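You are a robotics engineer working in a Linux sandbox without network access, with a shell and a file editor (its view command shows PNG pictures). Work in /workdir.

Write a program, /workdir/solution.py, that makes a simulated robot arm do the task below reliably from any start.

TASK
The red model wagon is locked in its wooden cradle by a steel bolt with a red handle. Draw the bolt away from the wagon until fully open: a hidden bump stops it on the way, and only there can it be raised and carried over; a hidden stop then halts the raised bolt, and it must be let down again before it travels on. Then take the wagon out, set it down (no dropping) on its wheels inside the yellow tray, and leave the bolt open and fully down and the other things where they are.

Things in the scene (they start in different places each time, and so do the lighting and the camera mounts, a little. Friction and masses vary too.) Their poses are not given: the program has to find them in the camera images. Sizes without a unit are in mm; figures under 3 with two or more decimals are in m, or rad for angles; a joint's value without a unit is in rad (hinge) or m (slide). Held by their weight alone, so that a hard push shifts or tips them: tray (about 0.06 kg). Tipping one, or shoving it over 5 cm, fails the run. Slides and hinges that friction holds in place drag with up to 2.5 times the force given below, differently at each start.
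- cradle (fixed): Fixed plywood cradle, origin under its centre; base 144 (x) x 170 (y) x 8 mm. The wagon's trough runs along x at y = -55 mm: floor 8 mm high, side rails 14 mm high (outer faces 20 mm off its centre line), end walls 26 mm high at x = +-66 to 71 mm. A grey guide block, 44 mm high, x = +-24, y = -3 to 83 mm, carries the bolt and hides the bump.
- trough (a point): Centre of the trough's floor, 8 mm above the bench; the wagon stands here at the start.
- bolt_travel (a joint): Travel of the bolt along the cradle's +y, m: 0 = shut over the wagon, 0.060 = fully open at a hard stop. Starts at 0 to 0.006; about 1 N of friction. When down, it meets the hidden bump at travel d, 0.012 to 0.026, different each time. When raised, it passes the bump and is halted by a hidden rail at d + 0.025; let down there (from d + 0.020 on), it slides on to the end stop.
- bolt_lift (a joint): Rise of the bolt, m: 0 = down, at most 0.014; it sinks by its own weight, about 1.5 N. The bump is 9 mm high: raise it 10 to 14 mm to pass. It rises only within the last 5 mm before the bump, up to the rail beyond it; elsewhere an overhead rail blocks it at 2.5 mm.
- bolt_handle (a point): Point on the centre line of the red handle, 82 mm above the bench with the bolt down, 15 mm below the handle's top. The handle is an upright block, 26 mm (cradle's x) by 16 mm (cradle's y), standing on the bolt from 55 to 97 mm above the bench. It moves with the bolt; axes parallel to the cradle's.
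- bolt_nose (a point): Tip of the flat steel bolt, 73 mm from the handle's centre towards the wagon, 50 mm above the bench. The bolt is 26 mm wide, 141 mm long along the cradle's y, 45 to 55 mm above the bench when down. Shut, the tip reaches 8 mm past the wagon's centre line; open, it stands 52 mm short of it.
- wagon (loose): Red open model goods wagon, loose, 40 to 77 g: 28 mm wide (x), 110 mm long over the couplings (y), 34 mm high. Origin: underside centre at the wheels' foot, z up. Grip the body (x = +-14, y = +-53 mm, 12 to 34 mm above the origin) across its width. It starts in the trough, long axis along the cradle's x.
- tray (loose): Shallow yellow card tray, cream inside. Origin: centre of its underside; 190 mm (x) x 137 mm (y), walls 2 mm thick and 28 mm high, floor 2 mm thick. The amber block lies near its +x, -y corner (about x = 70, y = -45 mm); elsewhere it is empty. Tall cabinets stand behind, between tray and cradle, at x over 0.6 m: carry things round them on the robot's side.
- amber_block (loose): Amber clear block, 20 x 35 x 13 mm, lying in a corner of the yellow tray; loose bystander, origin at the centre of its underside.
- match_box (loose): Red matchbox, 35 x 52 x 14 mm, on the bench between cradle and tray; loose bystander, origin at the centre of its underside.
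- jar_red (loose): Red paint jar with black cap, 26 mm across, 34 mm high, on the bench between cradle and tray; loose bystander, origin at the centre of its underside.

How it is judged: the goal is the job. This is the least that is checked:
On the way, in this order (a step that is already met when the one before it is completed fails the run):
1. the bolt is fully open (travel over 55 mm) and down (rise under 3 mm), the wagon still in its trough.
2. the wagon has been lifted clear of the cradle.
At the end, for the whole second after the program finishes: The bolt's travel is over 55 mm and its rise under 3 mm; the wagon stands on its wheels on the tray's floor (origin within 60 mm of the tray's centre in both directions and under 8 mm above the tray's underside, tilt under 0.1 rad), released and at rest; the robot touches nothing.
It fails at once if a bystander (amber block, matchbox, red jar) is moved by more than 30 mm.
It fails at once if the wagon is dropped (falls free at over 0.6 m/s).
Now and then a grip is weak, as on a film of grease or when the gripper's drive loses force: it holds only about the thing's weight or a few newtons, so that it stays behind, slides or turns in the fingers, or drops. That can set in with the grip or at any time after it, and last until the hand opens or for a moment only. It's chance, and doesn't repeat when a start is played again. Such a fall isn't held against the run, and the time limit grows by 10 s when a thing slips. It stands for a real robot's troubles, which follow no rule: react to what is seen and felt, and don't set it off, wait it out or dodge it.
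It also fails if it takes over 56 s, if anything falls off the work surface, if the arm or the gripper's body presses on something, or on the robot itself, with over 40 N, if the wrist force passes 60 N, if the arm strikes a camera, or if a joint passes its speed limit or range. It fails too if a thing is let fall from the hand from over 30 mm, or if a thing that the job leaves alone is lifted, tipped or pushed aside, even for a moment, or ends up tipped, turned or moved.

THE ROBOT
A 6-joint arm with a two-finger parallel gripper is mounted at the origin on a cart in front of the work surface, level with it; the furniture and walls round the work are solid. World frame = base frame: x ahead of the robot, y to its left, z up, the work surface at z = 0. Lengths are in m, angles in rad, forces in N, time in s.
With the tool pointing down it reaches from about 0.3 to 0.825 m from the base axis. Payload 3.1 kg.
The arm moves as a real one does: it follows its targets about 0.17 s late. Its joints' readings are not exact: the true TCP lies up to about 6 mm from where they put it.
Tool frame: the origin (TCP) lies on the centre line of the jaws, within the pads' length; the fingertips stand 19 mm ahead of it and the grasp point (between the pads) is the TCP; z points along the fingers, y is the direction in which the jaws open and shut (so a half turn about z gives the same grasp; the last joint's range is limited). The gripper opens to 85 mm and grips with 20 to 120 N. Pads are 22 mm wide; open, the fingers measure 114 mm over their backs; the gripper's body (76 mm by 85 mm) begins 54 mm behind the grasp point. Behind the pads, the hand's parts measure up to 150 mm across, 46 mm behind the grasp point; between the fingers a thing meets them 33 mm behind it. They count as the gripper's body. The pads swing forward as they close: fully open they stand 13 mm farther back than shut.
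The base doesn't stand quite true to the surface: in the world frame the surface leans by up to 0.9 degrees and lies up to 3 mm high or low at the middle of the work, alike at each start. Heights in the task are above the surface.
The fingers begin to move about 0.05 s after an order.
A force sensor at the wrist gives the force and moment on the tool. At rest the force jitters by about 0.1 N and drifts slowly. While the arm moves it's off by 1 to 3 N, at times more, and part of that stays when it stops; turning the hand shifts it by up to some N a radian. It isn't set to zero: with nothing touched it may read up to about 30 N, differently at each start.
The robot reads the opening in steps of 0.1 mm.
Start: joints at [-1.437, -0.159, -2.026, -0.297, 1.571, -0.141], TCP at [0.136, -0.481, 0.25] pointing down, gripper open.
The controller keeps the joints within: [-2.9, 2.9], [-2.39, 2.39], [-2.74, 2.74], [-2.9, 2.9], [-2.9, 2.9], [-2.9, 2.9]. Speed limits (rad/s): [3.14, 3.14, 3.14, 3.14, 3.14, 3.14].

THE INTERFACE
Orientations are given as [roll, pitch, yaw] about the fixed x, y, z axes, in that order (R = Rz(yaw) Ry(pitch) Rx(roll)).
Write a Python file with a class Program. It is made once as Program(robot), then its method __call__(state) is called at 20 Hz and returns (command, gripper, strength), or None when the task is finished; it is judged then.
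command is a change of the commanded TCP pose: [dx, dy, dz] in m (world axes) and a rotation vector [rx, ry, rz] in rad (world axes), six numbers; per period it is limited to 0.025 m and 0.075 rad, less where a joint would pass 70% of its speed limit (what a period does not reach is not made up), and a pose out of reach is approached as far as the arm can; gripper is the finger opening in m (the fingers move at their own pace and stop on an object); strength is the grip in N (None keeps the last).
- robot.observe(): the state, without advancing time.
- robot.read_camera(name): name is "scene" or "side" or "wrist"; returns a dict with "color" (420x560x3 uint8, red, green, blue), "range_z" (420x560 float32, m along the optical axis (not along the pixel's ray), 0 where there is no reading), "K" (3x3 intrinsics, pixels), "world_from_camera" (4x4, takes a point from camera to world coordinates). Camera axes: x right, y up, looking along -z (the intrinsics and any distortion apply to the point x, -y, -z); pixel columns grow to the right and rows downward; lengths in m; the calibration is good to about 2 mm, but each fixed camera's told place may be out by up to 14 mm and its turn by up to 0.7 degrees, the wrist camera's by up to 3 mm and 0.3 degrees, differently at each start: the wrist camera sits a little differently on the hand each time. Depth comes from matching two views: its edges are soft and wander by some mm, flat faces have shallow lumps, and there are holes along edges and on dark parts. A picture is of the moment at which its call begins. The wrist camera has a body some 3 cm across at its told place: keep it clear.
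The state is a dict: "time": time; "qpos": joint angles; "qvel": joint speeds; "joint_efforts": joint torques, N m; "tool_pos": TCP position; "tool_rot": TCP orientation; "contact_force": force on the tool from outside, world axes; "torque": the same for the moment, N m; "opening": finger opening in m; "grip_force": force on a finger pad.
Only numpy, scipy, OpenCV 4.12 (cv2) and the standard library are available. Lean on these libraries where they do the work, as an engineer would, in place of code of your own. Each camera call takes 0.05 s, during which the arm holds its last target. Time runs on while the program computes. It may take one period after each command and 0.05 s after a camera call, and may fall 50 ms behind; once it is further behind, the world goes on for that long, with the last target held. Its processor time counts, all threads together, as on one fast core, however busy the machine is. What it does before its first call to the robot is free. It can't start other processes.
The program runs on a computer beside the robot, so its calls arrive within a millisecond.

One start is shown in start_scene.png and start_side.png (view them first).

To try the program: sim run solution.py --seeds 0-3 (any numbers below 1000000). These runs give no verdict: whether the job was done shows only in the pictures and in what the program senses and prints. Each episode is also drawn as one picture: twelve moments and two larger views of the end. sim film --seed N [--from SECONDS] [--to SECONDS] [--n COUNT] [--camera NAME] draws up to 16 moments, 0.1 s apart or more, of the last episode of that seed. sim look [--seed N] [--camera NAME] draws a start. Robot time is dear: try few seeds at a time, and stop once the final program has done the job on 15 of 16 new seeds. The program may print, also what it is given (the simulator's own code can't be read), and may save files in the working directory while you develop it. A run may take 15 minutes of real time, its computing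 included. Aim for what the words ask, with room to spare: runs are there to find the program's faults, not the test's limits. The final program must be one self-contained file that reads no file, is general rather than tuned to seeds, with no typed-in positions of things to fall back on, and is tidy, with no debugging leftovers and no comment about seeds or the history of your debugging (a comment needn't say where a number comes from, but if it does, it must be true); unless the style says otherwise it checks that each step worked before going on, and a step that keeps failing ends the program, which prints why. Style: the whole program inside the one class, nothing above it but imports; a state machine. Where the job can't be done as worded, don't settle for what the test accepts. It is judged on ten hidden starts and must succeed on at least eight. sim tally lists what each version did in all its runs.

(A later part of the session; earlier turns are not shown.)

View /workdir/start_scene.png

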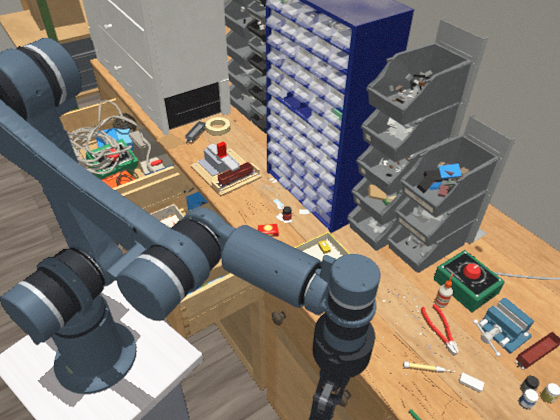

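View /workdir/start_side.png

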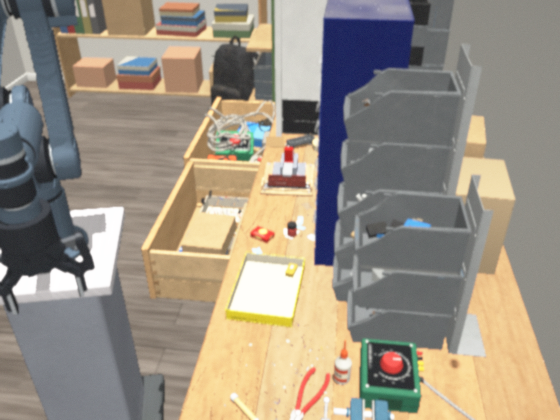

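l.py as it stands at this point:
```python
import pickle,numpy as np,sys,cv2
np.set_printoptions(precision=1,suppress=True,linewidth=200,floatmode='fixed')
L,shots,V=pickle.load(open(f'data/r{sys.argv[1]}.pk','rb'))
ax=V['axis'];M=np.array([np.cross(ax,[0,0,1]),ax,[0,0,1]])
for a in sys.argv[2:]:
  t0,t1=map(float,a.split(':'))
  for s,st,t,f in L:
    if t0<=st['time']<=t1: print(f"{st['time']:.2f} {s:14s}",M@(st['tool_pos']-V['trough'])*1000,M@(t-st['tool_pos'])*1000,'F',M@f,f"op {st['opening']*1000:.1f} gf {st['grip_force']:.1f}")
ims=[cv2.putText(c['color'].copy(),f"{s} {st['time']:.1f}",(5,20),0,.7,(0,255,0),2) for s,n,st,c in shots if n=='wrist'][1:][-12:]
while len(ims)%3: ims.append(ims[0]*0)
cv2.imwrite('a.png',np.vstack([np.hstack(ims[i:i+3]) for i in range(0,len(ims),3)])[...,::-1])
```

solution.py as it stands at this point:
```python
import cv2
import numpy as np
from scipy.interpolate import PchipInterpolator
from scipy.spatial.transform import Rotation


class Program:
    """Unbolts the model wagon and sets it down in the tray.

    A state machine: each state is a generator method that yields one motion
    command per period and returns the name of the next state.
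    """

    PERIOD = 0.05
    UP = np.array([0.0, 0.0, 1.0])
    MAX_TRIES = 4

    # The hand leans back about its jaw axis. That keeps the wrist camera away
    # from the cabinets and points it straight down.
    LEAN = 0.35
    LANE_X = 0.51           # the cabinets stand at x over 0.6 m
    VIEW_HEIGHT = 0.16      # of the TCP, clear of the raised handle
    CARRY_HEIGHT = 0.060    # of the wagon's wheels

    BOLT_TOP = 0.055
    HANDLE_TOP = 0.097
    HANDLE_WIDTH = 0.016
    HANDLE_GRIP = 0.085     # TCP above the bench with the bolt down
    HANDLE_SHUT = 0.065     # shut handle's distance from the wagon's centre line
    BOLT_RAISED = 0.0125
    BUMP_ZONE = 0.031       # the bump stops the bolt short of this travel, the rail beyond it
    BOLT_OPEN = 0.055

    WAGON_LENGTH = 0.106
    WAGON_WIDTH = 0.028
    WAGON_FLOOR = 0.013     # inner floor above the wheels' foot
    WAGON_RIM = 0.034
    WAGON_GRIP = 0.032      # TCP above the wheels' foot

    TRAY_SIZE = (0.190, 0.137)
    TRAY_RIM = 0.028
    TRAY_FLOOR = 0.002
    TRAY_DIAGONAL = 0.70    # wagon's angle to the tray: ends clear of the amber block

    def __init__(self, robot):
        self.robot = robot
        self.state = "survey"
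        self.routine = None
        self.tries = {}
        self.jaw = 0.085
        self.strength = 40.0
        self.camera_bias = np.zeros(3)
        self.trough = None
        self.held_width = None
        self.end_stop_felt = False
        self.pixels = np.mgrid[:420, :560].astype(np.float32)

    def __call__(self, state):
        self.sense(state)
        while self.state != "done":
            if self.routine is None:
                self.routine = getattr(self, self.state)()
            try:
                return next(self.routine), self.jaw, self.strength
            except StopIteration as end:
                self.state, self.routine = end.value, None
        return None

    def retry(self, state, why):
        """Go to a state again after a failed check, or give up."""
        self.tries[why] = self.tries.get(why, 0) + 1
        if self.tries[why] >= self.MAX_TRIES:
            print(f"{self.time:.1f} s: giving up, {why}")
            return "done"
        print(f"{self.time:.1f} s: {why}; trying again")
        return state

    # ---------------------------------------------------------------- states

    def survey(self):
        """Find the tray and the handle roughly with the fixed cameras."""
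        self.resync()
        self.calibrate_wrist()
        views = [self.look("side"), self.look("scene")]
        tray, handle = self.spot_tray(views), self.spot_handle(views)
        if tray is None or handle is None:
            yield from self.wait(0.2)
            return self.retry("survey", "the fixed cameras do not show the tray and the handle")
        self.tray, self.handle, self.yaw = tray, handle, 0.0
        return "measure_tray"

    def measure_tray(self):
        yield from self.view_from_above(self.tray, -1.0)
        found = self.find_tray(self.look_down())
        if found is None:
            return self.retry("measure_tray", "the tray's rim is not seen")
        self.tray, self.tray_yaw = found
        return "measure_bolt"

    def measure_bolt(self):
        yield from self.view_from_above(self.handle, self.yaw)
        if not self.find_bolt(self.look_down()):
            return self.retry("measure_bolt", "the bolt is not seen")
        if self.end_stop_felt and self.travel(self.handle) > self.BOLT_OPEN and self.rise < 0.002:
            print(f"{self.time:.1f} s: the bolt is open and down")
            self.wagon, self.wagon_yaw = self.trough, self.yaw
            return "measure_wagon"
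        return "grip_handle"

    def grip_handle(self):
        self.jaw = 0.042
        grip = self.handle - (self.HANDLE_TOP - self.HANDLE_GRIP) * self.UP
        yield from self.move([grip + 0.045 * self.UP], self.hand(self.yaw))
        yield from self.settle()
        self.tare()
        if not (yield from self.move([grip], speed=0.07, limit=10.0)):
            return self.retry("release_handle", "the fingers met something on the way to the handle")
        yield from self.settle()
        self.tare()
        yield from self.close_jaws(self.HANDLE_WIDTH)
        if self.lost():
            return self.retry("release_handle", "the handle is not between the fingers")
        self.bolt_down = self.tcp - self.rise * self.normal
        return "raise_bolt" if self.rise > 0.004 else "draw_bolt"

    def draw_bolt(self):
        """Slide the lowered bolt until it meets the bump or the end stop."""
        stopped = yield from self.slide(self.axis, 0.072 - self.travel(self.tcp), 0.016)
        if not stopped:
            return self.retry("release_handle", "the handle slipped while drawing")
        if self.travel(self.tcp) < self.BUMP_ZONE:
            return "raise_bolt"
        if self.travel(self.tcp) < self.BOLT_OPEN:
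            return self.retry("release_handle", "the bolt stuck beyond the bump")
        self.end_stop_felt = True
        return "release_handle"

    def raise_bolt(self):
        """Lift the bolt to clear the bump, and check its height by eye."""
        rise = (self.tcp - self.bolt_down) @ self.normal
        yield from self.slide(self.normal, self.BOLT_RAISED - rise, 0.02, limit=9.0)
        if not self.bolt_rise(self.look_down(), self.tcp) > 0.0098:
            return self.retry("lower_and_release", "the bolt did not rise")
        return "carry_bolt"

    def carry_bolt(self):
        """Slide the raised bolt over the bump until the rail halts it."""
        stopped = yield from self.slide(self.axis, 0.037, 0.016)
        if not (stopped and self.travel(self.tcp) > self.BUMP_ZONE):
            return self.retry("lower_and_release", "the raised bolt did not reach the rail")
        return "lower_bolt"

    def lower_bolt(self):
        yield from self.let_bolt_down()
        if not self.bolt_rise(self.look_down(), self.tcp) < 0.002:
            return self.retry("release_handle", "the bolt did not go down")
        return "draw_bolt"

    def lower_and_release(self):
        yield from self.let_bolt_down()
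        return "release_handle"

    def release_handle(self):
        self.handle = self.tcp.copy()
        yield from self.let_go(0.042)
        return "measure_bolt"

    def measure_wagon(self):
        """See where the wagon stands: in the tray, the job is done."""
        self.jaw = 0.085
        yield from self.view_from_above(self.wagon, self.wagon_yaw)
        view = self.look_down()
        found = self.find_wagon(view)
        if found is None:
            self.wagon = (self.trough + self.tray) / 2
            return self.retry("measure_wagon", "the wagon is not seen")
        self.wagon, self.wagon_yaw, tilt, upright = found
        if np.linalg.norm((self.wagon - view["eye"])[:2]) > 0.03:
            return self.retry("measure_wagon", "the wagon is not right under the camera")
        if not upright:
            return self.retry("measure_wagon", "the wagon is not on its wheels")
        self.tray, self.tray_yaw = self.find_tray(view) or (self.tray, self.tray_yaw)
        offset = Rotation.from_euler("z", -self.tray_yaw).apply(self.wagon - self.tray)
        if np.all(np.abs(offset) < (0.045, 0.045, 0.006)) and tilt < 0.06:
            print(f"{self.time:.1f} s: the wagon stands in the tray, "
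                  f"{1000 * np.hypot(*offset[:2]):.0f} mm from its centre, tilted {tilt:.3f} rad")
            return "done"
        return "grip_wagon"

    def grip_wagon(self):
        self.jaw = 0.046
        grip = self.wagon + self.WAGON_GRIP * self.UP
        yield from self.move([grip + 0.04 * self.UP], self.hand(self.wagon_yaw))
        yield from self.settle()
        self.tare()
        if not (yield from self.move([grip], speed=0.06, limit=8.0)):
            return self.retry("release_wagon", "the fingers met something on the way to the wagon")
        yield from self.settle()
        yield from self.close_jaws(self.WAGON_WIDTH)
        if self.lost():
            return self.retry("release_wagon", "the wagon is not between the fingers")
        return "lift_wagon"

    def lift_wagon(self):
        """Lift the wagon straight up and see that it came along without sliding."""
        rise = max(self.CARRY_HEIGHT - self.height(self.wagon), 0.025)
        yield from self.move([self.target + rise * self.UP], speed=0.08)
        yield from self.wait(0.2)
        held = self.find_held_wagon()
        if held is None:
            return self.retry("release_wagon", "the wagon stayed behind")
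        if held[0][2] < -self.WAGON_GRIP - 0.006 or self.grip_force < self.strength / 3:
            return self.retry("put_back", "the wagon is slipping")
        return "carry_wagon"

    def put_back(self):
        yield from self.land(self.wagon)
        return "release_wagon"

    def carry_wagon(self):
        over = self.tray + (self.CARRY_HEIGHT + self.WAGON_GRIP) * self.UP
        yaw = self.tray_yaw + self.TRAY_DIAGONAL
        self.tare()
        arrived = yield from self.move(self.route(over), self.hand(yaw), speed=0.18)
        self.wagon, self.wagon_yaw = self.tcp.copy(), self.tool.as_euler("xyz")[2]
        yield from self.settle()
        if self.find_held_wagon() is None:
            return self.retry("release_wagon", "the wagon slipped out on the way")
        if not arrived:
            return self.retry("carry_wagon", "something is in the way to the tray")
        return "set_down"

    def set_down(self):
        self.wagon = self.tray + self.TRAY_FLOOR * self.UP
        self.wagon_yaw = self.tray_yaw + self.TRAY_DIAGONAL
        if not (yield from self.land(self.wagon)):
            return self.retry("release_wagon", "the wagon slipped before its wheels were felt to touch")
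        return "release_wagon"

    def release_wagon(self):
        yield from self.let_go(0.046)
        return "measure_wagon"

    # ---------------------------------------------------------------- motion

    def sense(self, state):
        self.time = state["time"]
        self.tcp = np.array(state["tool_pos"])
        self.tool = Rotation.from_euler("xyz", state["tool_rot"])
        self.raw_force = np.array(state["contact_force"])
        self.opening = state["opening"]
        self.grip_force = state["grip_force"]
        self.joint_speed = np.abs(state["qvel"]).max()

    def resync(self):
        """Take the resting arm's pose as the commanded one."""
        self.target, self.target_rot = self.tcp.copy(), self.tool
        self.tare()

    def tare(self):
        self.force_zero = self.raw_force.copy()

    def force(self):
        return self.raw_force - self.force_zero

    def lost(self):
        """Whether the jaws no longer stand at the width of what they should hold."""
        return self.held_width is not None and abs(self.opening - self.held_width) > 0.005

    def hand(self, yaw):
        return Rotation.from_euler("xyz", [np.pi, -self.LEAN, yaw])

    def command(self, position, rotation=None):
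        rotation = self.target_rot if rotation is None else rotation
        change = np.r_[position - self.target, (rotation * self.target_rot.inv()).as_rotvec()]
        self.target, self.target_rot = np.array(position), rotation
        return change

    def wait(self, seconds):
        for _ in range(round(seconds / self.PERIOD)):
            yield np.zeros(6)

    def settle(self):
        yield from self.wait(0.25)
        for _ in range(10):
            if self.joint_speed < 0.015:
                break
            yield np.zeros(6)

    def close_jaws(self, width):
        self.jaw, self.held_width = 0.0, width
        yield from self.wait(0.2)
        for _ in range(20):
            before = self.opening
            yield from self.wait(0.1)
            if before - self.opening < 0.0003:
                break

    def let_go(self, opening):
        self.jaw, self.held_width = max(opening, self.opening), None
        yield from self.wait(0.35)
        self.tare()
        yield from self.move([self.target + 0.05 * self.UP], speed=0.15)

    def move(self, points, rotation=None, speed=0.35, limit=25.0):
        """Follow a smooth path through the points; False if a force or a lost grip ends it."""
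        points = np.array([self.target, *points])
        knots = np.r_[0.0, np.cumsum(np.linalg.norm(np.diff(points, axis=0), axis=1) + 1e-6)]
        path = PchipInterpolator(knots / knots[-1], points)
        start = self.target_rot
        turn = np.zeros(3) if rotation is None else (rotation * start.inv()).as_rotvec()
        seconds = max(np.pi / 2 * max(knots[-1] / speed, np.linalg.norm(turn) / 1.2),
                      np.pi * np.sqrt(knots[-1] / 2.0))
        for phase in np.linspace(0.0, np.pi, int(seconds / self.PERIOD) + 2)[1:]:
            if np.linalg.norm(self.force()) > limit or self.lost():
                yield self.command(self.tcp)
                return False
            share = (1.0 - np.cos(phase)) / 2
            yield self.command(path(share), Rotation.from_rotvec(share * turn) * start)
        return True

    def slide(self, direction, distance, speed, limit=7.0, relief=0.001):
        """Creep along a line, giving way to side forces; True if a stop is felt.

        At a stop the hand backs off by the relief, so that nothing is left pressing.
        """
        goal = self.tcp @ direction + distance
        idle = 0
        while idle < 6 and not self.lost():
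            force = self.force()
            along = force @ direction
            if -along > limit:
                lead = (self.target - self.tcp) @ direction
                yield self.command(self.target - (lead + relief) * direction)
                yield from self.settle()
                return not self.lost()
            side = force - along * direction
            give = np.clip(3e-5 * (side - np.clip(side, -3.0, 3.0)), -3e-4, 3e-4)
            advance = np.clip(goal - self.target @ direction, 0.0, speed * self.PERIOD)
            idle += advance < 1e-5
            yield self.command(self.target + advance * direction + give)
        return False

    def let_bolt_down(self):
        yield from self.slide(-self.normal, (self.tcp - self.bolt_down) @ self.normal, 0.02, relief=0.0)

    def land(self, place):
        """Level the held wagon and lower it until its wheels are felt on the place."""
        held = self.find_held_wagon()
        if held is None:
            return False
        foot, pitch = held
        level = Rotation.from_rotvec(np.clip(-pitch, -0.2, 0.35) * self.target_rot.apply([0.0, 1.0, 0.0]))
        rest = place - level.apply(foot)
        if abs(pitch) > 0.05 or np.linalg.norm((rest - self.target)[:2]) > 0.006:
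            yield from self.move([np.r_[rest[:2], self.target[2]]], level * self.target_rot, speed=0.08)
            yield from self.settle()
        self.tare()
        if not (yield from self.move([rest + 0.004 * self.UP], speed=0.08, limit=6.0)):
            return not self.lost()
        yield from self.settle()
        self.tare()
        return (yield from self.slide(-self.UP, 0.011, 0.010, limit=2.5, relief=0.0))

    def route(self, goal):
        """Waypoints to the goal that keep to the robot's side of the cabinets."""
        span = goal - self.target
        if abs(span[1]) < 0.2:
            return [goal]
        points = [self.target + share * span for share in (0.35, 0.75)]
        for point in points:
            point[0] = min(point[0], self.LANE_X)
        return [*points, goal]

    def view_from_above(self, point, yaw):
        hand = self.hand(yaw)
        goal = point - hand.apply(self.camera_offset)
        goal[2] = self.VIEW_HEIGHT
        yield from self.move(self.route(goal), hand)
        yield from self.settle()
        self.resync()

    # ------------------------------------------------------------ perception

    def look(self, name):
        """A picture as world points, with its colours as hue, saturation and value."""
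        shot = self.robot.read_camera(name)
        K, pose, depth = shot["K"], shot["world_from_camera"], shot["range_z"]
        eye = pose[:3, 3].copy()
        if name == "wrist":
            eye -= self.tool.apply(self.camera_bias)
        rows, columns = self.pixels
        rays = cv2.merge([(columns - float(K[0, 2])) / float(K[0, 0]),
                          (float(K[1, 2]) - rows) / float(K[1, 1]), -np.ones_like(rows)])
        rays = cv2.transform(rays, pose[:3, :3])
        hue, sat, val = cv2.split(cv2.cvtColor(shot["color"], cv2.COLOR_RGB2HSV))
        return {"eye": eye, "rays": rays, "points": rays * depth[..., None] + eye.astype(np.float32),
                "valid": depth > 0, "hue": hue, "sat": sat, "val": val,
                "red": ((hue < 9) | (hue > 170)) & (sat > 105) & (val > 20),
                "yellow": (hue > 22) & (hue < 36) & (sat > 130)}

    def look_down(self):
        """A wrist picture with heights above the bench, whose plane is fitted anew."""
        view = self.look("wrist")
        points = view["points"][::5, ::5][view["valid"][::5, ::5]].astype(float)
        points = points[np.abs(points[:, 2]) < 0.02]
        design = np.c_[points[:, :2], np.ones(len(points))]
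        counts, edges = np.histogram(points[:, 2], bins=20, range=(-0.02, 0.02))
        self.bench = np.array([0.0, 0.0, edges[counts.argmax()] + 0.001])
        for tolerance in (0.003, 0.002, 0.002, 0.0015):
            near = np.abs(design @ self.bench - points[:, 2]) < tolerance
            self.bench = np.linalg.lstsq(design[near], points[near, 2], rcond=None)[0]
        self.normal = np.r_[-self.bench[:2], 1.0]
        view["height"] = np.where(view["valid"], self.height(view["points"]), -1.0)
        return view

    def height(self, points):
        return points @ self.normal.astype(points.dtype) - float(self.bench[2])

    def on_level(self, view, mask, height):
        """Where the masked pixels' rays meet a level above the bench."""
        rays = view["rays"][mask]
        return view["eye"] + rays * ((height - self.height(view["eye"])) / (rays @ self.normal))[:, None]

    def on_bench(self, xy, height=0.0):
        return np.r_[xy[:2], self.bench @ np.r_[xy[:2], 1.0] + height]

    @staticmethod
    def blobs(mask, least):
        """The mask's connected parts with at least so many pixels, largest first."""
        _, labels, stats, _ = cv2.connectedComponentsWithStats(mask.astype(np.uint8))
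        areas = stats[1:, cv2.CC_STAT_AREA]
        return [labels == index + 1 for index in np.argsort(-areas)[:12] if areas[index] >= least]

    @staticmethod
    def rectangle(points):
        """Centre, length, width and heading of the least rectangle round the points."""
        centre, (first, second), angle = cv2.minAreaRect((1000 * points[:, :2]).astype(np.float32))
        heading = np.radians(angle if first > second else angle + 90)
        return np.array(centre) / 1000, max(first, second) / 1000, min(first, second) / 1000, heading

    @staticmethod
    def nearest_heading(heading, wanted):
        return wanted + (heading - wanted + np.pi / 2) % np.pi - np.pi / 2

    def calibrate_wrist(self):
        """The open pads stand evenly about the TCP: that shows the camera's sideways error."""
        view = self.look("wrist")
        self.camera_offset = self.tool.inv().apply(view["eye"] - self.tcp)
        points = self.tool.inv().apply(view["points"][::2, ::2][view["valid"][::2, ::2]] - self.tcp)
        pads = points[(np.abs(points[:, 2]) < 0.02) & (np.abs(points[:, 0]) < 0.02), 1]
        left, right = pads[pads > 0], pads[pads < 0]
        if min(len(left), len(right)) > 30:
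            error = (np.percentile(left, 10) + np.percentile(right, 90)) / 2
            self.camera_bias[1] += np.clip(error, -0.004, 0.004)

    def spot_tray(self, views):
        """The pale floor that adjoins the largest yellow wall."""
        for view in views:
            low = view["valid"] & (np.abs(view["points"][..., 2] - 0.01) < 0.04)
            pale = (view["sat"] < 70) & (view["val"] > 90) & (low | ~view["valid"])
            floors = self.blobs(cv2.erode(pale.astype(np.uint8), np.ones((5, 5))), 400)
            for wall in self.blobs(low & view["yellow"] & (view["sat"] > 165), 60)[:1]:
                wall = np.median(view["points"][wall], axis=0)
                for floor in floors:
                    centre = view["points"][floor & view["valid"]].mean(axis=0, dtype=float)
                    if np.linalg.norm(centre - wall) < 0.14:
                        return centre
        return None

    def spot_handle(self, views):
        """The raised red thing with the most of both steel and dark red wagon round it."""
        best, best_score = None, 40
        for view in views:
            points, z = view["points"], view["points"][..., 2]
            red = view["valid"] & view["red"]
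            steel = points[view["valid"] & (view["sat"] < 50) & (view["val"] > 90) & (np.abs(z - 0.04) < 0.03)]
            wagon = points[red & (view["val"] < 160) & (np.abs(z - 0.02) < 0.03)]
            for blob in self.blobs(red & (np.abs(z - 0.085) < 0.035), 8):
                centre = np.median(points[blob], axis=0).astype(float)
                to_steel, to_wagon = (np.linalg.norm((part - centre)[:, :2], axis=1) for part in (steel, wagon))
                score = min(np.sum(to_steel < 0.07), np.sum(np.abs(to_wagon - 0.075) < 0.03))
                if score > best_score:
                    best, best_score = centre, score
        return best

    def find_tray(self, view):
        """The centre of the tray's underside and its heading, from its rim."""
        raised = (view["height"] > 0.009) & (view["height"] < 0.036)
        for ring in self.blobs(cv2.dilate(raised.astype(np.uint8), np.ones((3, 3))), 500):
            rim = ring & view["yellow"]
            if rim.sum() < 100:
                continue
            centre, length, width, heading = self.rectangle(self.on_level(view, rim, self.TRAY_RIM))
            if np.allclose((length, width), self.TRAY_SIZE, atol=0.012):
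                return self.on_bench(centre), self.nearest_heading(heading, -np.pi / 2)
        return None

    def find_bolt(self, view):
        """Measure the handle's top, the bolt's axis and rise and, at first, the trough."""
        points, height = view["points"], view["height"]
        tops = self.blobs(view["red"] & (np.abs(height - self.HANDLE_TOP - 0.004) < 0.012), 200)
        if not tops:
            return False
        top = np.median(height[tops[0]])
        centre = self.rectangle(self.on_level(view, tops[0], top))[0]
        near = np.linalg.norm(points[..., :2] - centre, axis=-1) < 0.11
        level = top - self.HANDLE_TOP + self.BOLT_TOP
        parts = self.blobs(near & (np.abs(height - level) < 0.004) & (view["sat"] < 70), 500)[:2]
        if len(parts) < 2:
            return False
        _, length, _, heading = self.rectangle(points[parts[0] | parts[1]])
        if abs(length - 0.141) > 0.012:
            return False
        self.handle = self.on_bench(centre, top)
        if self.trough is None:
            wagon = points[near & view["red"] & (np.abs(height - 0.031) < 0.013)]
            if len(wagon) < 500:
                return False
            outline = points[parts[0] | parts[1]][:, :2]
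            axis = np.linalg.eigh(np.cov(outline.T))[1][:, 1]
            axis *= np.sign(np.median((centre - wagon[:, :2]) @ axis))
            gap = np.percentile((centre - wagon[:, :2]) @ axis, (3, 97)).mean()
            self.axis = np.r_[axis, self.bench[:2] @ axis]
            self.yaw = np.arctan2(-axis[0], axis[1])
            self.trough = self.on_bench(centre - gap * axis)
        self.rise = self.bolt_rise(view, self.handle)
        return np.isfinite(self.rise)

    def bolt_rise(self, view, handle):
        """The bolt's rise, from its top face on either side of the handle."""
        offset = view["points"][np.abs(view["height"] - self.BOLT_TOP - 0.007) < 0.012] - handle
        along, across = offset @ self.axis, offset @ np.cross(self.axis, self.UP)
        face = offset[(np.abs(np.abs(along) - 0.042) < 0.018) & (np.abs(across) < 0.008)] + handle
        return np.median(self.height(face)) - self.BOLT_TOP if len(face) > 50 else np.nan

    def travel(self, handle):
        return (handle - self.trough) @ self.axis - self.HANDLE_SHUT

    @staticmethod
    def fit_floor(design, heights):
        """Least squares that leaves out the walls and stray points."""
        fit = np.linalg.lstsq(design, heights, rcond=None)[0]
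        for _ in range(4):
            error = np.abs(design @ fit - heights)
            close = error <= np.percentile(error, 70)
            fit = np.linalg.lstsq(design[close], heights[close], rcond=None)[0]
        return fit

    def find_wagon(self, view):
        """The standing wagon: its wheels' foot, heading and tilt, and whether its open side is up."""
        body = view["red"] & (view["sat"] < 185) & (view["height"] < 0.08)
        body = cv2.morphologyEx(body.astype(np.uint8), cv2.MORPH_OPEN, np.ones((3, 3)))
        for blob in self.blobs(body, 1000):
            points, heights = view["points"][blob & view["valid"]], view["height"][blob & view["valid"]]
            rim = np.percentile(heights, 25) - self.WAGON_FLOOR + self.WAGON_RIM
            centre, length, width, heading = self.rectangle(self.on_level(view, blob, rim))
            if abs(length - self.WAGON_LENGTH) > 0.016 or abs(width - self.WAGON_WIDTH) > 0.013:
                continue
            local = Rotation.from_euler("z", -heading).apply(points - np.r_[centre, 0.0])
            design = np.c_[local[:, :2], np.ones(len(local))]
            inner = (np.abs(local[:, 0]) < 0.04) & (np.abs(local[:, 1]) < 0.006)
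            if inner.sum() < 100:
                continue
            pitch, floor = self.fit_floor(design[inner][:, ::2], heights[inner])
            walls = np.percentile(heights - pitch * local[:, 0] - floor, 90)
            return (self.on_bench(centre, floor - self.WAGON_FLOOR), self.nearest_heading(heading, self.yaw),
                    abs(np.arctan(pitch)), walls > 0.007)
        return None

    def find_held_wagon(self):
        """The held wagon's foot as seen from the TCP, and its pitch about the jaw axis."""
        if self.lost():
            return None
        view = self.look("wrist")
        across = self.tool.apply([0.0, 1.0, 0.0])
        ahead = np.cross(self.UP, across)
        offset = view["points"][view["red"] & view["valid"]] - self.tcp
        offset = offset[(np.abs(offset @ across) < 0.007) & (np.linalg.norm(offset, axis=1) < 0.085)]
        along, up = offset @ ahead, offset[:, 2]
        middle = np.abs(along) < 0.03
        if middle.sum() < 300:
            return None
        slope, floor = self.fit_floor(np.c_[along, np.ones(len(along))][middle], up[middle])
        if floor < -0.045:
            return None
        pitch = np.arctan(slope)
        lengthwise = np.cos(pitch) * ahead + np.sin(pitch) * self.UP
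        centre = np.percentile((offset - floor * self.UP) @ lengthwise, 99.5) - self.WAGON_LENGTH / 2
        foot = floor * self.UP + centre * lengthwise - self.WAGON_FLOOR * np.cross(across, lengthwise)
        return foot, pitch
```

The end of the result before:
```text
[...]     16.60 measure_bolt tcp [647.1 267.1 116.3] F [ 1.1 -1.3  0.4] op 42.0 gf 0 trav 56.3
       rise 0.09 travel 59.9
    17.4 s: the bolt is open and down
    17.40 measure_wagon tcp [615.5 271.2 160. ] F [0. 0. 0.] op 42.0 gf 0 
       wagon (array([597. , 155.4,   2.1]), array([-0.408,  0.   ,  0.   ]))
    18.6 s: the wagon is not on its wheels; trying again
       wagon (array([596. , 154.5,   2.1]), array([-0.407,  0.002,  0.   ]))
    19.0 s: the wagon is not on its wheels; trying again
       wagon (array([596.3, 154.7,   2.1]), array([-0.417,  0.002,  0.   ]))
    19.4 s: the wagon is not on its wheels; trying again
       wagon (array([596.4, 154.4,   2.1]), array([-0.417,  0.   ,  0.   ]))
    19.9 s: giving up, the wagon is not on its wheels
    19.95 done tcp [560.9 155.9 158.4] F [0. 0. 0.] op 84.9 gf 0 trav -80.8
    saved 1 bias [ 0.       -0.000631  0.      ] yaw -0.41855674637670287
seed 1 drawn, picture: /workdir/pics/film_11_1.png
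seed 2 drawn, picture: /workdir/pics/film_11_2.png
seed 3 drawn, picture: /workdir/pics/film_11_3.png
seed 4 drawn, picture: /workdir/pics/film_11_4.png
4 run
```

```bash
cd /workdir; python3 l.py 4 21.1:22.3; echo; python3 l.py 3 20.8:21.9;echo; python3 l.py 3 26.4:27.3; python3 l.py 4 12:13.9; cat > t4.py <<'E'
import pickle,numpy as np,cv2,sys
from solution import Program
np.set_printoptions(precision=1,suppress=True,linewidth=200)
class R:
    def read_camera(s,n): return s.c
r=R();p=Program(r);ims=[]
for i in range(1,5):
  L,shots,V=pickle.load(open(f'data/r{i}.pk','rb'));vars(p).update(V)
  w=[x for x in shots if x[0]=='measure_wagon']
  for s,n,st,c in (w[0],w[-1]):
    p.sense(st);r.c=c;v=p.look_down();f=p.find_wagon(v)
    from scipy.spatial.transform import Rotation
    loc=Rotation.from_euler('z',-f[1]).apply(v['points'].reshape(-1,3)-f[0])
    m=(abs(loc[:,0])<.04)&v['valid'].ravel()
    print(i,np.array([np.median(loc[m&(abs(loc[:,1]-y)<.0007),2]) for y in np.arange(-.016,.0161,.002)])*1000)
    ims.append(np.vstack([cv2.resize(c['color'][120:300,220:330],None,fx=2,fy=2),cv2.resize(cv2.applyColorMap(np.clip(v['height'][120:300,220:330]/.05*255,0,255).astype(np.uint8),cv2.COLORMAP_TURBO)[...,::-1],None,fx=2,fy=2)]))
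cv2.imwrite('b.png',np.hstack(ims)[...,::-1])
E
python3 t4.py
```

View /workdir/b.png

```text
21.10 grip_wagon     [-2.2  0.6 40.3] [-0.2  0.6 -0.3] F [0.3 0.2 0.0] op 46.0 gf 0.0
21.15 grip_wagon     [-2.2  0.6 40.2] [-0.2  0.6 -0.3] F [ 0.4  0.2 -0.2] op 40.1 gf 0.0
21.20 grip_wagon     [-2.2  0.6 40.2] [-0.2  0.6 -0.3] F [ 0.5  0.4 -0.0] op 32.8 gf 0.0
21.25 grip_wagon     [-2.1  0.5 40.4] [-0.3  0.6 -0.4] F [ 0.4 -0.3  0.2] op 26.8 gf 42.8
21.30 grip_wagon     [-2.1  0.5 40.3] [-0.3  0.7 -0.4] F [0.3 0.4 1.1] op 26.8 gf 43.0
21.35 lift_wagon     [-2.1  0.5 40.4] [-0.3  0.6 -0.1] F [0.2 0.4 0.8] op 26.8 gf 42.9
21.40 lift_wagon     [-2.1  0.5 40.3] [-0.3  0.6  0.7] F [0.3 0.4 0.8] op 26.8 gf 42.9
21.45 lift_wagon     [-2.1  0.6 40.4] [-0.3  0.5  2.1] F [0.2 0.7 0.9] op 26.8 gf 43.0
21.50 lift_wagon     [-2.1  0.6 40.4] [-0.3  0.5  4.1] F [0.3 0.5 0.5] op 27.1 gf 30.7
21.55 lift_wagon     [-2.2  0.6 40.3] [-0.3  0.5  6.6] F [0.6 0.7 0.4] op 27.5 gf 5.6
21.60 lift_wagon     [-2.2  0.6 40.3] [-0.2  0.5  9.4] F [0.3 0.3 0.2] op 27.5 gf 2.0
21.65 lift_wagon     [-2.3  0.5 40.5] [-0.1  0.5 12.4] F [ 0.2  0.6 -0.8] op 27.6 gf 1.6
21.70 lift_wagon     [-1.9  0.6 42.3] [-0.5  0.4 14.0] F [ 0.1  0.0 -0.2] op 27.6 gf 1.5
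21.75 lift_wagon     [-1.2  0.7 45.4] [-1.2  0.3 14.6] F [ 0.3 -0.4 -0.3] op 27.6 gf 1.4
21.80 lift_wagon     [-0.6  0.8 49.1] [-1.8  0.1 14.8] F [0.7 0.6 0.5] op 27.6 gf 1.3
21.85 lift_wagon     [-0.6  0.8 52.6] [-1.8  0.1 15.2] F [ 0.5 -0.2  0.4] op 27.6 gf 1.1
21.90 lift_wagon     [-0.9  0.7 56.0] [-1.5  0.1 15.6] F [-0.6 -0.0 -0.0] op 27.6 gf 0.8
21.95 lift_wagon     [-1.1  0.6 59.6] [-1.3  0.2 15.6] F [ 0.5  0.5 -0.6] op 27.5 gf 1.3
22.00 lift_wagon     [-1.3  0.6 63.4] [-1.1  0.2 15.3] F [ 0.2 -0.0 -0.3] op 25.1 gf 0.0
22.05 lift_wagon     [-1.4  0.4 67.2] [0.0 0.0 0.0] F [ 0.7 -0.2  0.1] op 17.0 gf 0.0
22.10 lift_wagon     [-1.6  0.4 71.0] [ 0.1  0.0 -3.8] F [0.4 0.9 0.1] op 8.9 gf 0.0
22.15 lift_wagon     [-1.0  0.6 74.6] [-0.4 -0.1 -7.3] F [0.6 0.6 1.6] op 1.3 gf 0.0
22.20 lift_wagon     [-1.6  0.4 73.3] [ 0.2  0.1 -6.0] F [-0.3 -0.2 -0.7] op 0.0 gf 0.0
22.25 lift_wagon     [-1.8  0.3 71.9] [ 0.4  0.1 -4.6] F [1.0 0.4 0.5] op 0.0 gf 0.0
22.30 release_wagon  [-2.0  0.3 70.7] [ 0.6  0.1 -3.5] F [0.7 0.5 0.4] op 0.0 gf 0.0

20.80 grip_wagon     [ 0.5  1.3 40.5] [-0.4  0.6 -0.3] F [-0.2  0.2  0.8] op 26.9 gf 43.1
20.85 grip_wagon     [ 0.5  1.3 40.5] [-0.4  0.6 -0.3] F [ 0.1 -0.1  0.9] op 26.9 gf 43.1
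20.90 lift_wagon     [ 0.5  1.3 40.5] [-0.4  0.6 -0.0] F [ 0.0 -0.4  0.9] op 26.9 gf 43.1
20.95 lift_wagon     [ 0.5  1.3 40.5] [-0.4  0.6  0.8] F [ 0.1 -0.1  0.7] op 26.9 gf 43.1
21.00 lift_wagon     [ 0.5  1.3 40.5] [-0.4  0.5  2.2] F [-0.0  0.1  0.7] op 26.9 gf 43.2
21.05 lift_wagon     [ 0.5  1.3 40.5] [-0.4  0.5  4.2] F [-0.1  0.4  0.5] op 27.1 gf 30.0
21.10 lift_wagon     [ 0.5  1.3 40.4] [-0.4  0.5  6.6] F [0.1 0.2 0.2] op 27.5 gf 5.3
21.15 lift_wagon     [ 0.5  1.3 40.4] [-0.4  0.5  9.5] F [ 0.0 -0.0 -0.4] op 27.6 gf 1.3
21.20 lift_wagon     [ 0.4  1.2 40.9] [-0.3  0.5 12.2] F [-0.8 -0.3 -0.9] op 27.6 gf 1.0
21.25 lift_wagon     [ 0.8  1.4 42.9] [-0.7  0.2 13.6] F [-0.8  0.0 -0.8] op 27.6 gf 0.9
21.30 lift_wagon     [ 1.3  1.8 45.8] [-1.2 -0.1 14.3] F [-0.7  0.5 -0.8] op 27.6 gf 0.8
21.35 lift_wagon     [ 1.9  2.1 49.4] [-1.8 -0.5 14.6] F [-0.1  0.2  0.0] op 27.6 gf 0.7
21.40 lift_wagon     [ 2.0  1.9 52.9] [-1.9 -0.4 15.0] F [-0.1 -0.1 -0.8] op 27.6 gf 0.6
21.45 lift_wagon     [ 1.8  1.6 56.2] [-1.7 -0.1 15.4] F [-0.5 -0.5 -0.3] op 27.6 gf 0.5
21.50 lift_wagon     [ 1.6  1.4 59.8] [-1.5  0.0 15.5] F [ 0.3  0.4 -0.6] op 27.6 gf 0.8
21.55 lift_wagon     [ 1.5  1.2 63.5] [-1.4  0.1 15.3] F [ 0.1  0.1 -0.7] op 27.5 gf 0.8
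21.60 lift_wagon     [ 1.3  1.1 67.3] [-1.2  0.2 14.7] F [-0.6 -0.4 -0.2] op 23.9 gf 0.0
21.65 lift_wagon     [ 1.2  0.9 71.0] [0.0 0.0 0.0] F [-0.7 -0.4  0.1] op 15.9 gf 0.0
21.70 lift_wagon     [ 1.1  0.9 74.6] [ 0.1  0.1 -3.6] F [-0.3 -0.6  0.5] op 7.8 gf 0.0
21.75 lift_wagon     [ 1.6  1.2 78.0] [-0.4 -0.3 -6.9] F [-0.1 -0.5  2.0] op 0.7 gf 0.0
21.80 lift_wagon     [ 0.9  0.8 76.6] [ 0.3  0.1 -5.6] F [-1.0 -1.0 -1.7] op 0.0 gf 0.0
21.85 lift_wagon     [ 1.1  0.4 75.3] [ 0.1  0.5 -4.3] F [ 0.5 -0.3 -0.1] op 0.0 gf 0.0
21.90 release_wagon  [ 1.3  0.0 74.2] [-0.1  0.9 -3.2] F [ 0.5 -0.4  0.2] op 0.0 gf 0.0

26.40 grip_wagon     [-0.4  1.5 40.5] [ 0.6 -0.3 -0.3] F [0.2 0.3 0.9] op 26.9 gf 43.1
26.45 lift_wagon     [-0.4  1.5 40.6] [ 0.6 -0.3 -0.1] F [ 0.3 -0.0  0.8] op 26.9 gf 43.1
26.50 lift_wagon     [-0.4  1.5 40.5] [ 0.6 -0.3  0.8] F [0.2 0.2 0.6] op 26.9 gf 43.1
26.55 lift_wagon     [-0.4  1.5 40.6] [ 0.6 -0.4  2.2] F [0.3 0.1 0.6] op 26.9 gf 43.1
26.60 lift_wagon     [-0.4  1.5 40.6] [ 0.6 -0.4  4.1] F [0.3 0.1 0.7] op 26.9 gf 43.1
26.65 lift_wagon     [-0.4  1.5 40.6] [ 0.6 -0.4  6.5] F [0.4 0.1 0.8] op 26.9 gf 43.1
26.70 lift_wagon     [-0.4  1.5 40.6] [ 0.6 -0.4  9.3] F [0.4 0.3 0.0] op 26.9 gf 43.1
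26.75 lift_wagon     [-0.5  1.4 41.0] [ 0.7 -0.4 12.1] F [ 0.3 -0.3 -0.9] op 26.9 gf 43.1
26.80 lift_wagon     [-0.2  1.6 42.9] [ 0.4 -0.6 13.7] F [-0.0 -0.1 -0.5] op 26.9 gf 43.1
26.85 lift_wagon     [ 0.3  1.9 45.9] [-0.1 -1.0 14.4] F [ 0.4 -0.4 -0.7] op 26.9 gf 43.1
26.90 lift_wagon     [ 0.9  2.3 49.4] [-0.7 -1.4 14.6] F [ 0.6  0.3 -0.7] op 26.9 gf 43.1
26.95 lift_wagon     [ 0.9  2.2 52.9] [-0.7 -1.4 15.0] F [ 0.1 -0.3 -0.8] op 26.9 gf 43.1
27.00 lift_wagon     [ 0.6  2.0 56.2] [-0.4 -1.3 15.5] F [-0.7  0.2 -1.3] op 26.9 gf 43.1
27.05 lift_wagon     [ 0.5  1.8 59.8] [-0.2 -1.1 15.5] F [ 0.1  0.4 -0.9] op 26.9 gf 43.1
27.10 lift_wagon     [ 0.3  1.7 63.6] [-0.1 -1.0 15.3] F [ 0.0  0.7 -0.9] op 26.9 gf 43.1
27.15 lift_wagon     [ 0.1  1.5 67.3] [ 0.1 -0.9 14.7] F [ 0.4  0.2 -0.9] op 26.9 gf 43.1
27.20 lift_wagon     [ 0.0  1.4 71.1] [ 0.2 -0.8 13.7] F [ 0.6  0.1 -1.3] op 26.9 gf 43.1
27.25 lift_wagon     [-0.0  1.3 74.7] [ 0.2 -0.7 12.5] F [ 0.4  0.4 -1.1] op 26.9 gf 43.1
27.30 lift_wagon     [-0.1  1.2 78.1] [ 0.3 -0.7 11.0] F [ 0.2  0.3 -0.5] op 26.9 gf 43.1
12.00 carry_bolt     [  1.5 104.6  95.6] [-0.8  4.7  0.4] F [-1.8 -1.8 -1.7] op 15.4 gf 44.2
12.05 carry_bolt     [  1.5 105.4  95.6] [-0.8  4.7  0.4] F [-2.0 -1.4 -1.4] op 15.4 gf 44.2
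12.10 carry_bolt     [  1.5 106.2  95.6] [-0.8  4.8  0.4] F [-1.9 -1.0 -1.9] op 15.4 gf 44.2
12.15 carry_bolt     [  1.5 107.0  95.6] [-0.8  4.8  0.5] F [-2.3 -1.2 -1.7] op 15.4 gf 44.2
12.20 carry_bolt     [  1.5 107.8  95.6] [-0.8  4.8  0.4] F [-2.4 -0.9 -1.5] op 15.4 gf 44.2
12.25 carry_bolt     [  1.5 108.6  95.6] [-0.8  4.8  0.4] F [-2.5 -0.9 -1.5] op 15.4 gf 44.2
12.30 carry_bolt     [  1.6 109.1  95.6] [-0.9  5.0  0.4] F [-3.7 -3.0 -0.3] op 15.4 gf 44.4
12.35 carry_bolt     [  1.7 109.2  95.4] [-1.1  5.8  0.6] F [-4.7 -5.2 -0.0] op 15.4 gf 44.6
12.40 carry_bolt     [  1.8 109.3  95.2] [-1.2  6.4  0.8] F [-5.3 -6.9  0.4] op 15.4 gf 44.6
12.45 carry_bolt     [  1.9 109.4  95.0] [-1.3 -1.0  1.1] F [-6.3 -8.3  1.1] op 15.4 gf 44.7
12.50 carry_bolt     [  1.9 109.5  94.8] [-1.4 -1.1  1.3] F [-7.0 -9.6  1.3] op 15.4 gf 44.8
12.55 carry_bolt     [  1.9 109.5  94.6] [-1.4 -1.1  1.5] F [-6.6 -9.4  0.6] op 15.4 gf 44.7
12.60 carry_bolt     [  1.9 109.5  94.6] [-1.4 -1.1  1.5] F [-6.8 -9.1  0.4] op 15.4 gf 44.7
12.65 carry_bolt     [  2.0 109.4  94.6] [-1.5 -1.0  1.5] F [-7.2 -6.0  0.2] op 15.4 gf 44.8
12.70 carry_bolt     [  2.0 109.4  94.5] [-1.5 -1.0  1.6] F [-7.4 -5.2 -0.1] op 15.4 gf 44.7
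12.75 lower_bolt     [  2.0 109.4  94.5] [-1.7 -1.0  0.6] F [-7.8 -5.3 -0.2] op 15.4 gf 44.8
12.80 lower_bolt     [  2.0 109.4  94.5] [-1.8 -1.1 -0.4] F [-7.6 -5.1 -0.2] op 15.4 gf 44.8
12.85 lower_bolt     [  2.1 109.3  94.5] [-2.0 -1.1 -1.4] F [-7.5 -4.9 -0.1] op 15.4 gf 44.8
12.90 lower_bolt     [  1.9 109.4  94.4] [-1.9 -1.2 -2.4] F [-6.0 -4.4 -0.4] op 15.4 gf 44.6
12.95 lower_bolt     [  1.9 109.3  94.4] [-2.0 -1.2 -3.3] F [-5.9 -4.1 -1.6] op 15.4 gf 44.5
13.00 lower_bolt     [  1.9 109.3  94.4] [-2.1 -1.3 -4.3] F [-7.2 -5.5  0.0] op 15.4 gf 44.7
13.05 lower_bolt     [  1.8 109.3  93.9] [-2.2 -1.3 -4.8] F [-7.6 -5.0  0.1] op 15.4 gf 44.7
13.10 lower_bolt     [  1.8 109.3  93.1] [-2.3 -1.3 -5.0] F [-6.7 -4.4 -0.4] op 15.4 gf 44.6
13.15 lower_bolt     [  1.7 109.3  92.3] [-2.3 -1.4 -5.2] F [-6.6 -4.5 -0.1] op 15.4 gf 44.6
13.20 lower_bolt     [  1.7 109.3  91.5] [-2.4 -1.4 -5.4] F [-6.2 -4.4 -0.2] op 15.4 gf 44.6
13.25 lower_bolt     [  1.6 109.3  90.6] [-2.4 -1.4 -5.5] F [-5.2 -3.7 -0.4] op 15.4 gf 44.6
13.30 lower_bolt     [  1.5 109.3  89.7] [-2.4 -1.4 -5.6] F [-5.0 -3.5 -0.4] op 15.4 gf 44.6
13.35 lower_bolt     [  1.5 109.3  88.8] [-2.4 -1.4 -5.2] F [-4.4 -3.6 -0.8] op 15.4 gf 44.6
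13.40 lower_bolt     [  1.5 109.3  87.8] [-2.4 -1.5 -4.2] F [-4.4 -3.7 -0.8] op 15.4 gf 44.5
13.45 lower_bolt     [  1.4 109.3  86.9] [-2.4 -1.5 -3.3] F [-4.2 -3.7 -0.7] op 15.4 gf 44.5
13.50 lower_bolt     [  1.3 109.5  86.2] [-2.3 -1.8 -2.6] F [-3.3 -1.1 -1.5] op 15.4 gf 44.5
13.55 lower_bolt     [  1.2 110.0  86.0] [-2.2 -2.3 -2.4] F [-2.0 -0.6 -1.4] op 15.4 gf 44.4
13.60 lower_bolt     [  1.1 110.0  85.9] [-2.0 -2.3 -2.3] F [-1.1 -0.3 -1.2] op 15.4 gf 44.3
13.65 lower_bolt     [  1.0 109.9  85.8] [-1.9 -2.1 -2.2] F [ 0.7  0.6 -1.4] op 15.4 gf 44.2
13.70 draw_bolt      [  0.9 109.7  85.7] [-1.8 -1.1 -2.1] F [ 1.5  1.1 -1.6] op 15.4 gf 44.1
13.80 draw_bolt      [  0.8 109.0  85.4] [-1.8  0.3 -1.8] F [ 3.4  1.5 -1.4] op 15.4 gf 44.1
13.85 draw_bolt      [  0.8 108.4  85.1] [-1.7  1.7 -1.6] F [ 3.8  1.9 -1.9] op 15.4 gf 44.1
13.90 draw_bolt      [  0.8 108.2  85.0] [-1.7  2.8 -1.4] F [ 3.4  1.5 -1.2] op 15.4 gf 44.1
1 [  7.1  19.1  19.5  13.9  13.1  13.1  13.3  13.1  12.9  13.   13.   12.9  12.9  13.6  21.   24.2 214.1]
1 [  5.8   8.9  21.6  18.6  13.7  13.1  13.2  13.1  13.3  13.3  14.2  13.1  13.3  13.5  14.8  25.8 216.4]
2 [ 8.4 21.6 17.9 13.7 13.1 13.2 13.  13.  13.  13.  13.  12.9 13.  13.4 21.6 22.   9.4]
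2 [  5.6  20.2  19.1  13.5  13.2  13.1  13.1  13.1  13.   12.9  13.1  13.   13.   14.7  23.5 219.1  10.6]
3 [ 8.5 20.2 17.5 13.3 13.2 13.3 13.1 13.  12.9 13.  12.9 12.7 13.  13.7 21.5 20.4 10.2]
3 [ 6.7 20.  17.3 13.6 13.1 13.1 13.1 13.  13.  12.9 13.  12.9 12.7 13.8 19.4 22.   6.3]
4 [  9.5  20.3  19.4  14.1  13.   13.1  13.1  13.2  12.9  13.   13.   13.   13.   13.9  23.2 216.9 216.6]
4 [  6.1  18.8  21.4  13.7  13.2  13.   13.   12.9  13.   12.9  13.2  13.2  13.5 224.4  25.4 222.6 222.2]
```

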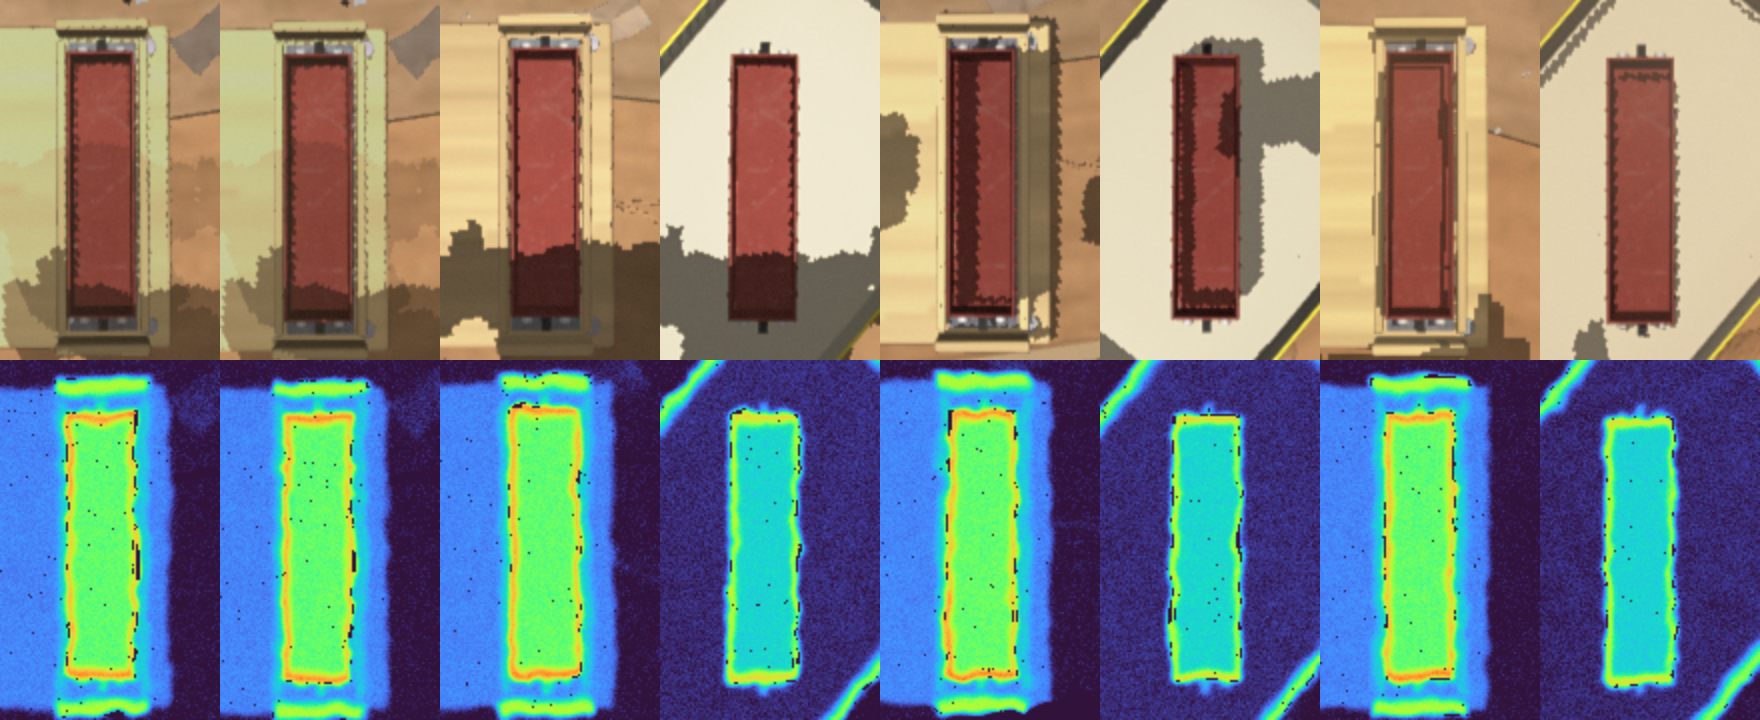

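```bash
cd /workdir; cat > ed.py <<'E'
s=open('solution.py').read()
def between(a,b,new):
    global s
    i=s.index(a); j=s.index(b,i) if b else len(s)
    s=s[:i]+new+s[j:]
def rep(a,b):
    global s
    assert s.count(a)==1,(a,s.count(a))
    s=s.replace(a,b)
def save(): open('solution.py','w').write(s)
E
python3 - <<'E'
from ed import *
rep('walls > 0.007','walls > 0.003')
rep('relief=0.001)','relief=0.002)')
rep('(self.tcp - self.bolt_down) @ self.normal, 0.02, relief=0.0)','(self.tcp - self.bolt_down) @ self.normal + 0.001, 0.02, relief=0.0)')
rep('self.tcp) < 0.002:','self.tcp) < 0.003:')
rep('''(view["sat"] < 185) & (view["height"] < 0.08)''','''(view["sat"] < 185) & (view["height"] < 0.08) & (np.abs(view["height"]) > 0.005)''')
between('        yield from self.move([self.target + rise * self.UP], speed=0.08)','    def put_back','''        lifted = yield from self.move([self.target + rise * self.UP], speed=0.08, until=self.weak)
        if lifted:
            yield from self.wait(0.2)
        if self.lost():
            return self.retry("release_wagon", "the wagon stayed behind")
        if not lifted or self.weak() or self.find_held_wagon()[0][2] < -self.WAGON_GRIP - 0.006:
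            return self.retry("put_back", "the wagon did not come up firmly held")
        return "carry_wagon"

''')
rep('''        yield from self.land(self.wagon)
        return''','''        yield from self.settle()
        yield from self.land(self.wagon)
        return''')
rep('''        if self.find_held_wagon() is None:
''','''        if self.lost():
''')
rep('''    def hand(self''','''    def weak(self):
        return self.grip_force < self.strength / 4

    def hand(self''')
rep('''speed=0.35, limit=25.0):
        """Follow a smooth path through the points; False if a force or a lost grip ends it."""''','''speed=0.35, limit=25.0, until=None):
        """Follow a smooth path through the points; False if a force, a lost grip or `until` ends it."""''')
rep('> limit or self.lost():','> limit or self.lost() or (until and until()):')
rep('''        held = self.find_held_wagon()
        if held is None:
            return False
        foot, pitch = held
''','''        foot, pitch = self.find_held_wagon()
''')
rep('''pitch about the jaw axis."""
        if self.lost():
            return None
''','''pitch about the jaw axis.

        If it is not made out, it is taken to sit as it was gripped.
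        """
''')
rep('''        if middle.sum() < 300:
            return None
''','''        if middle.sum() < 300:
            return -self.WAGON_GRIP * self.UP, 0.0
''')
rep('''        if floor < -0.045:
            return None
''','')
save()
E
cat solution.py wrap.txt > dev.py; cat > f.sh <<'E'
grep -E "^seed.*ran|^seed.*[a-z]:|peaks| s: |rise|held|wagon \(|wagon None|saved|Error|Trace|File|fail" | grep -v drawn | awk '/rise|held/{printf "%s |", $0; next}{print}' | sed 's/  */ /g; s/array//g; s/np.float64//g; s/(forces smoothed.*limit)//'
E
sim run dev.py --seeds 4-11 > o.txt; bash f.sh < o.txt
```

```text
seed 4: ran (32.45 s)
 peaks : {'wrist_N': 21.98, 'joint_speed': 0.33}
 rise 0.19 travel 2.6 | rise 11.95 travel 14.3 | rise 0.24 travel 39.6 | rise 0.12 travel 60.0 | 17.8 s: the bolt is open and down
 wagon (([596.4, 155. , 2.2]), ([-0.421, 0. , 1. ]))
 held (([ 0.1, -0. , -32.5]), (-0.004)) | held (([ -0.2, 0.3, -32.5]), (-0.004)) | wagon (([ 513.2, -217.4, -1.2]), ([-0.929, 0.002, 1. ]))
 31.1 s: the wagon stands in the tray, 2 mm from its centre, tilted 0.002 rad
 saved 5 bias [ 0. -0.000631 0. ] yaw -0.41855674637670287
seed 5: ran (31.9 s)
 peaks : {'wrist_N': 18.91, 'joint_speed': 0.3}
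 rise 0.44 travel 1.8 | rise 12.37 travel 20.6 | rise 0.45 travel 48.0 | rise 0.34 travel 59.9 | 17.0 s: the bolt is open and down
 wagon (([559. , 153.3, 2.5]), ([-0.359, 0.001, 1. ]))
 held (([ -1.1, 0.4, -31.9]), (-0.003)) | held (([ -0.3, 1. , -31.9]), (-0.003)) | wagon (([ 5.151e+02, -2.744e+02, -4.000e-01]), ([-1.243, 0.005, 1. ]))
 30.6 s: the wagon stands in the tray, 1 mm from its centre, tilted 0.005 rad
 saved 6 bias [0.00000000e+00 5.32074363e-05 0.00000000e+00] yaw -0.3596118430184503
seed 6: ran (32.25 s)
 peaks : {'wrist_N': 13.56, 'joint_speed': 0.26}
 rise 0.69 travel 0.8 | rise 12.13 travel 19.0 | rise 0.69 travel 44.6 | rise 0.59 travel 60.8 | 17.9 s: the bolt is open and down
 wagon (([583.5, 137.4, 3.7]), ([-0.272, 0.004, 1. ]))
 held (([ 1.1, -0.3, -31.4]), (-0.007)) | held (([ 0.1, -0.3, -34.1]), (-0.013)) | wagon (([ 520.3, -231.6, 0.6]), ([-1.299e+00, 1.000e-03, 1.000e+00]))
 30.9 s: the wagon stands in the tray, 1 mm from its centre, tilted 0.001 rad
 saved 7 bias [0. 0.00034134 0. ] yaw -0.27043921538747834
seed 7: ran (32.85 s)
 peaks : {'wrist_N': 18.19, 'joint_speed': 0.28}
 rise 0.02 travel 1.4 | rise 12.08 travel 21.6 | rise -0.06 travel 48.1 | rise 0.08 travel 59.3 | 17.5 s: the bolt is open and down
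 wagon (([584.1, 193.9, 4.9]), ([-0.346, 0.002, 1. ]))
 held (([ 1.2, -0.4, -32.6]), (-0.006)) | held (([ 0.8, -1. , -32.6]), (-0.007)) | wagon (([ 498.1, -272.2, 2.4]), ([-0.911, 0.002, 1. ]))
 31.5 s: the wagon stands in the tray, 1 mm from its centre, tilted 0.002 rad
 saved 8 bias [ 0. -0.00150645 0. ] yaw -0.342677076181588
seed 8: ran (32.8 s)
 peaks : {'wrist_N': 18.53, 'joint_speed': 0.25}
 rise 0.36 travel 1.5 | rise 11.81 travel 15.1 | rise 0.22 travel 41.6 | rise 0.34 travel 60.1 | 17.7 s: the bolt is open and down
 wagon (([584.6, 199.1, 3.1]), ([-0.067, 0.001, 1. ]))
 held (([ 0., -0., -32.]), (-0.012)) | held (([ -0., 0., -32.]), (-0.01)) | wagon (([ 488.4, -235.7, 0.6]), ([-1.233, 0.006, 1. ]))
 31.4 s: the wagon stands in the tray, 1 mm from its centre, tilted 0.006 rad
 saved 11 bias [ 0. -0.00192012 0. ] yaw -0.06596359823193049
seed 9: stopped at 1.40 s: the program stopped with an error, or used up its computing time (1.4 s)
 peaks : {'wrist_N': 1.25, 'joint_speed': 0.01}
 Traceback (most recent call last):
 File "/workdir/dev.py", line 614, in __call__
 pickle.dump((s.L,s.shots,{k:v for k,v in vars(s).items() if isinstance(v,(np.nd,float)) and k!='pixels'}),open(f'data/r{i}.pk','wb')); print('saved',i,'bias',s.camera_bias, 'yaw',s.yaw); return None
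 AttributeError: 'Program' object has no attribute 'yaw'. Did you mean: 'jaw'?
 0.3 s: the fixed cameras do not show the tray and the handle; trying again
 0.7 s: the fixed cameras do not show the tray and the handle; trying again
 1.1 s: the fixed cameras do not show the tray and the handle; trying again
 1.4 s: giving up, the fixed cameras do not show the tray and the handle
seed 10: stopped at 1.40 s: the program stopped with an error, or used up its computing time (1.4 s)
 peaks : {'wrist_N': 1.25, 'joint_speed': 0.01}
 Traceback (most recent call last):
 File "/workdir/dev.py", line 614, in __call__
 pickle.dump((s.L,s.shots,{k:v for k,v in vars(s).items() if isinstance(v,(np.nd,float)) and k!='pixels'}),open(f'data/r{i}.pk','wb')); print('saved',i,'bias',s.camera_bias, 'yaw',s.yaw); return None
 AttributeError: 'Program' object has no attribute 'yaw'. Did you mean: 'jaw'?
 0.3 s: the fixed cameras do not show the tray and the handle; trying again
 0.7 s: the fixed cameras do not show the tray and the handle; trying again
 1.1 s: the fixed cameras do not show the tray and the handle; trying again
 1.4 s: giving up, the fixed cameras do not show the tray and the handle
seed 11: ran (32.65 s)
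 peaks : {'wrist_N': 20.2, 'joint_speed': 0.35}
 rise 0.33 travel 3.3 | rise 12.16 travel 23.9 | rise 0.28 travel 50.6 | rise 0.2 travel 61.0 | 17.3 s: the bolt is open and down
 wagon (([555.5, 155.7, 2.1]), ([-0.452, 0.001, 1. ]))
 held (([ 1.3, -0.6, -32.1]), (-0.006)) | held (([ 0.3, -0.5, -32.1]), (-0.005)) | wagon (([ 488.9, -315. , -0.7]), ([-1.061e+00, 1.000e-03, 1.000e+00]))
 31.3 s: the wagon stands in the tray, 1 mm from its centre, tilted 0.001 rad
 saved 12 bias [ 0.00000000e+00 -8.11045913e-05 0.00000000e+00] yaw -0.44756452920336853
```

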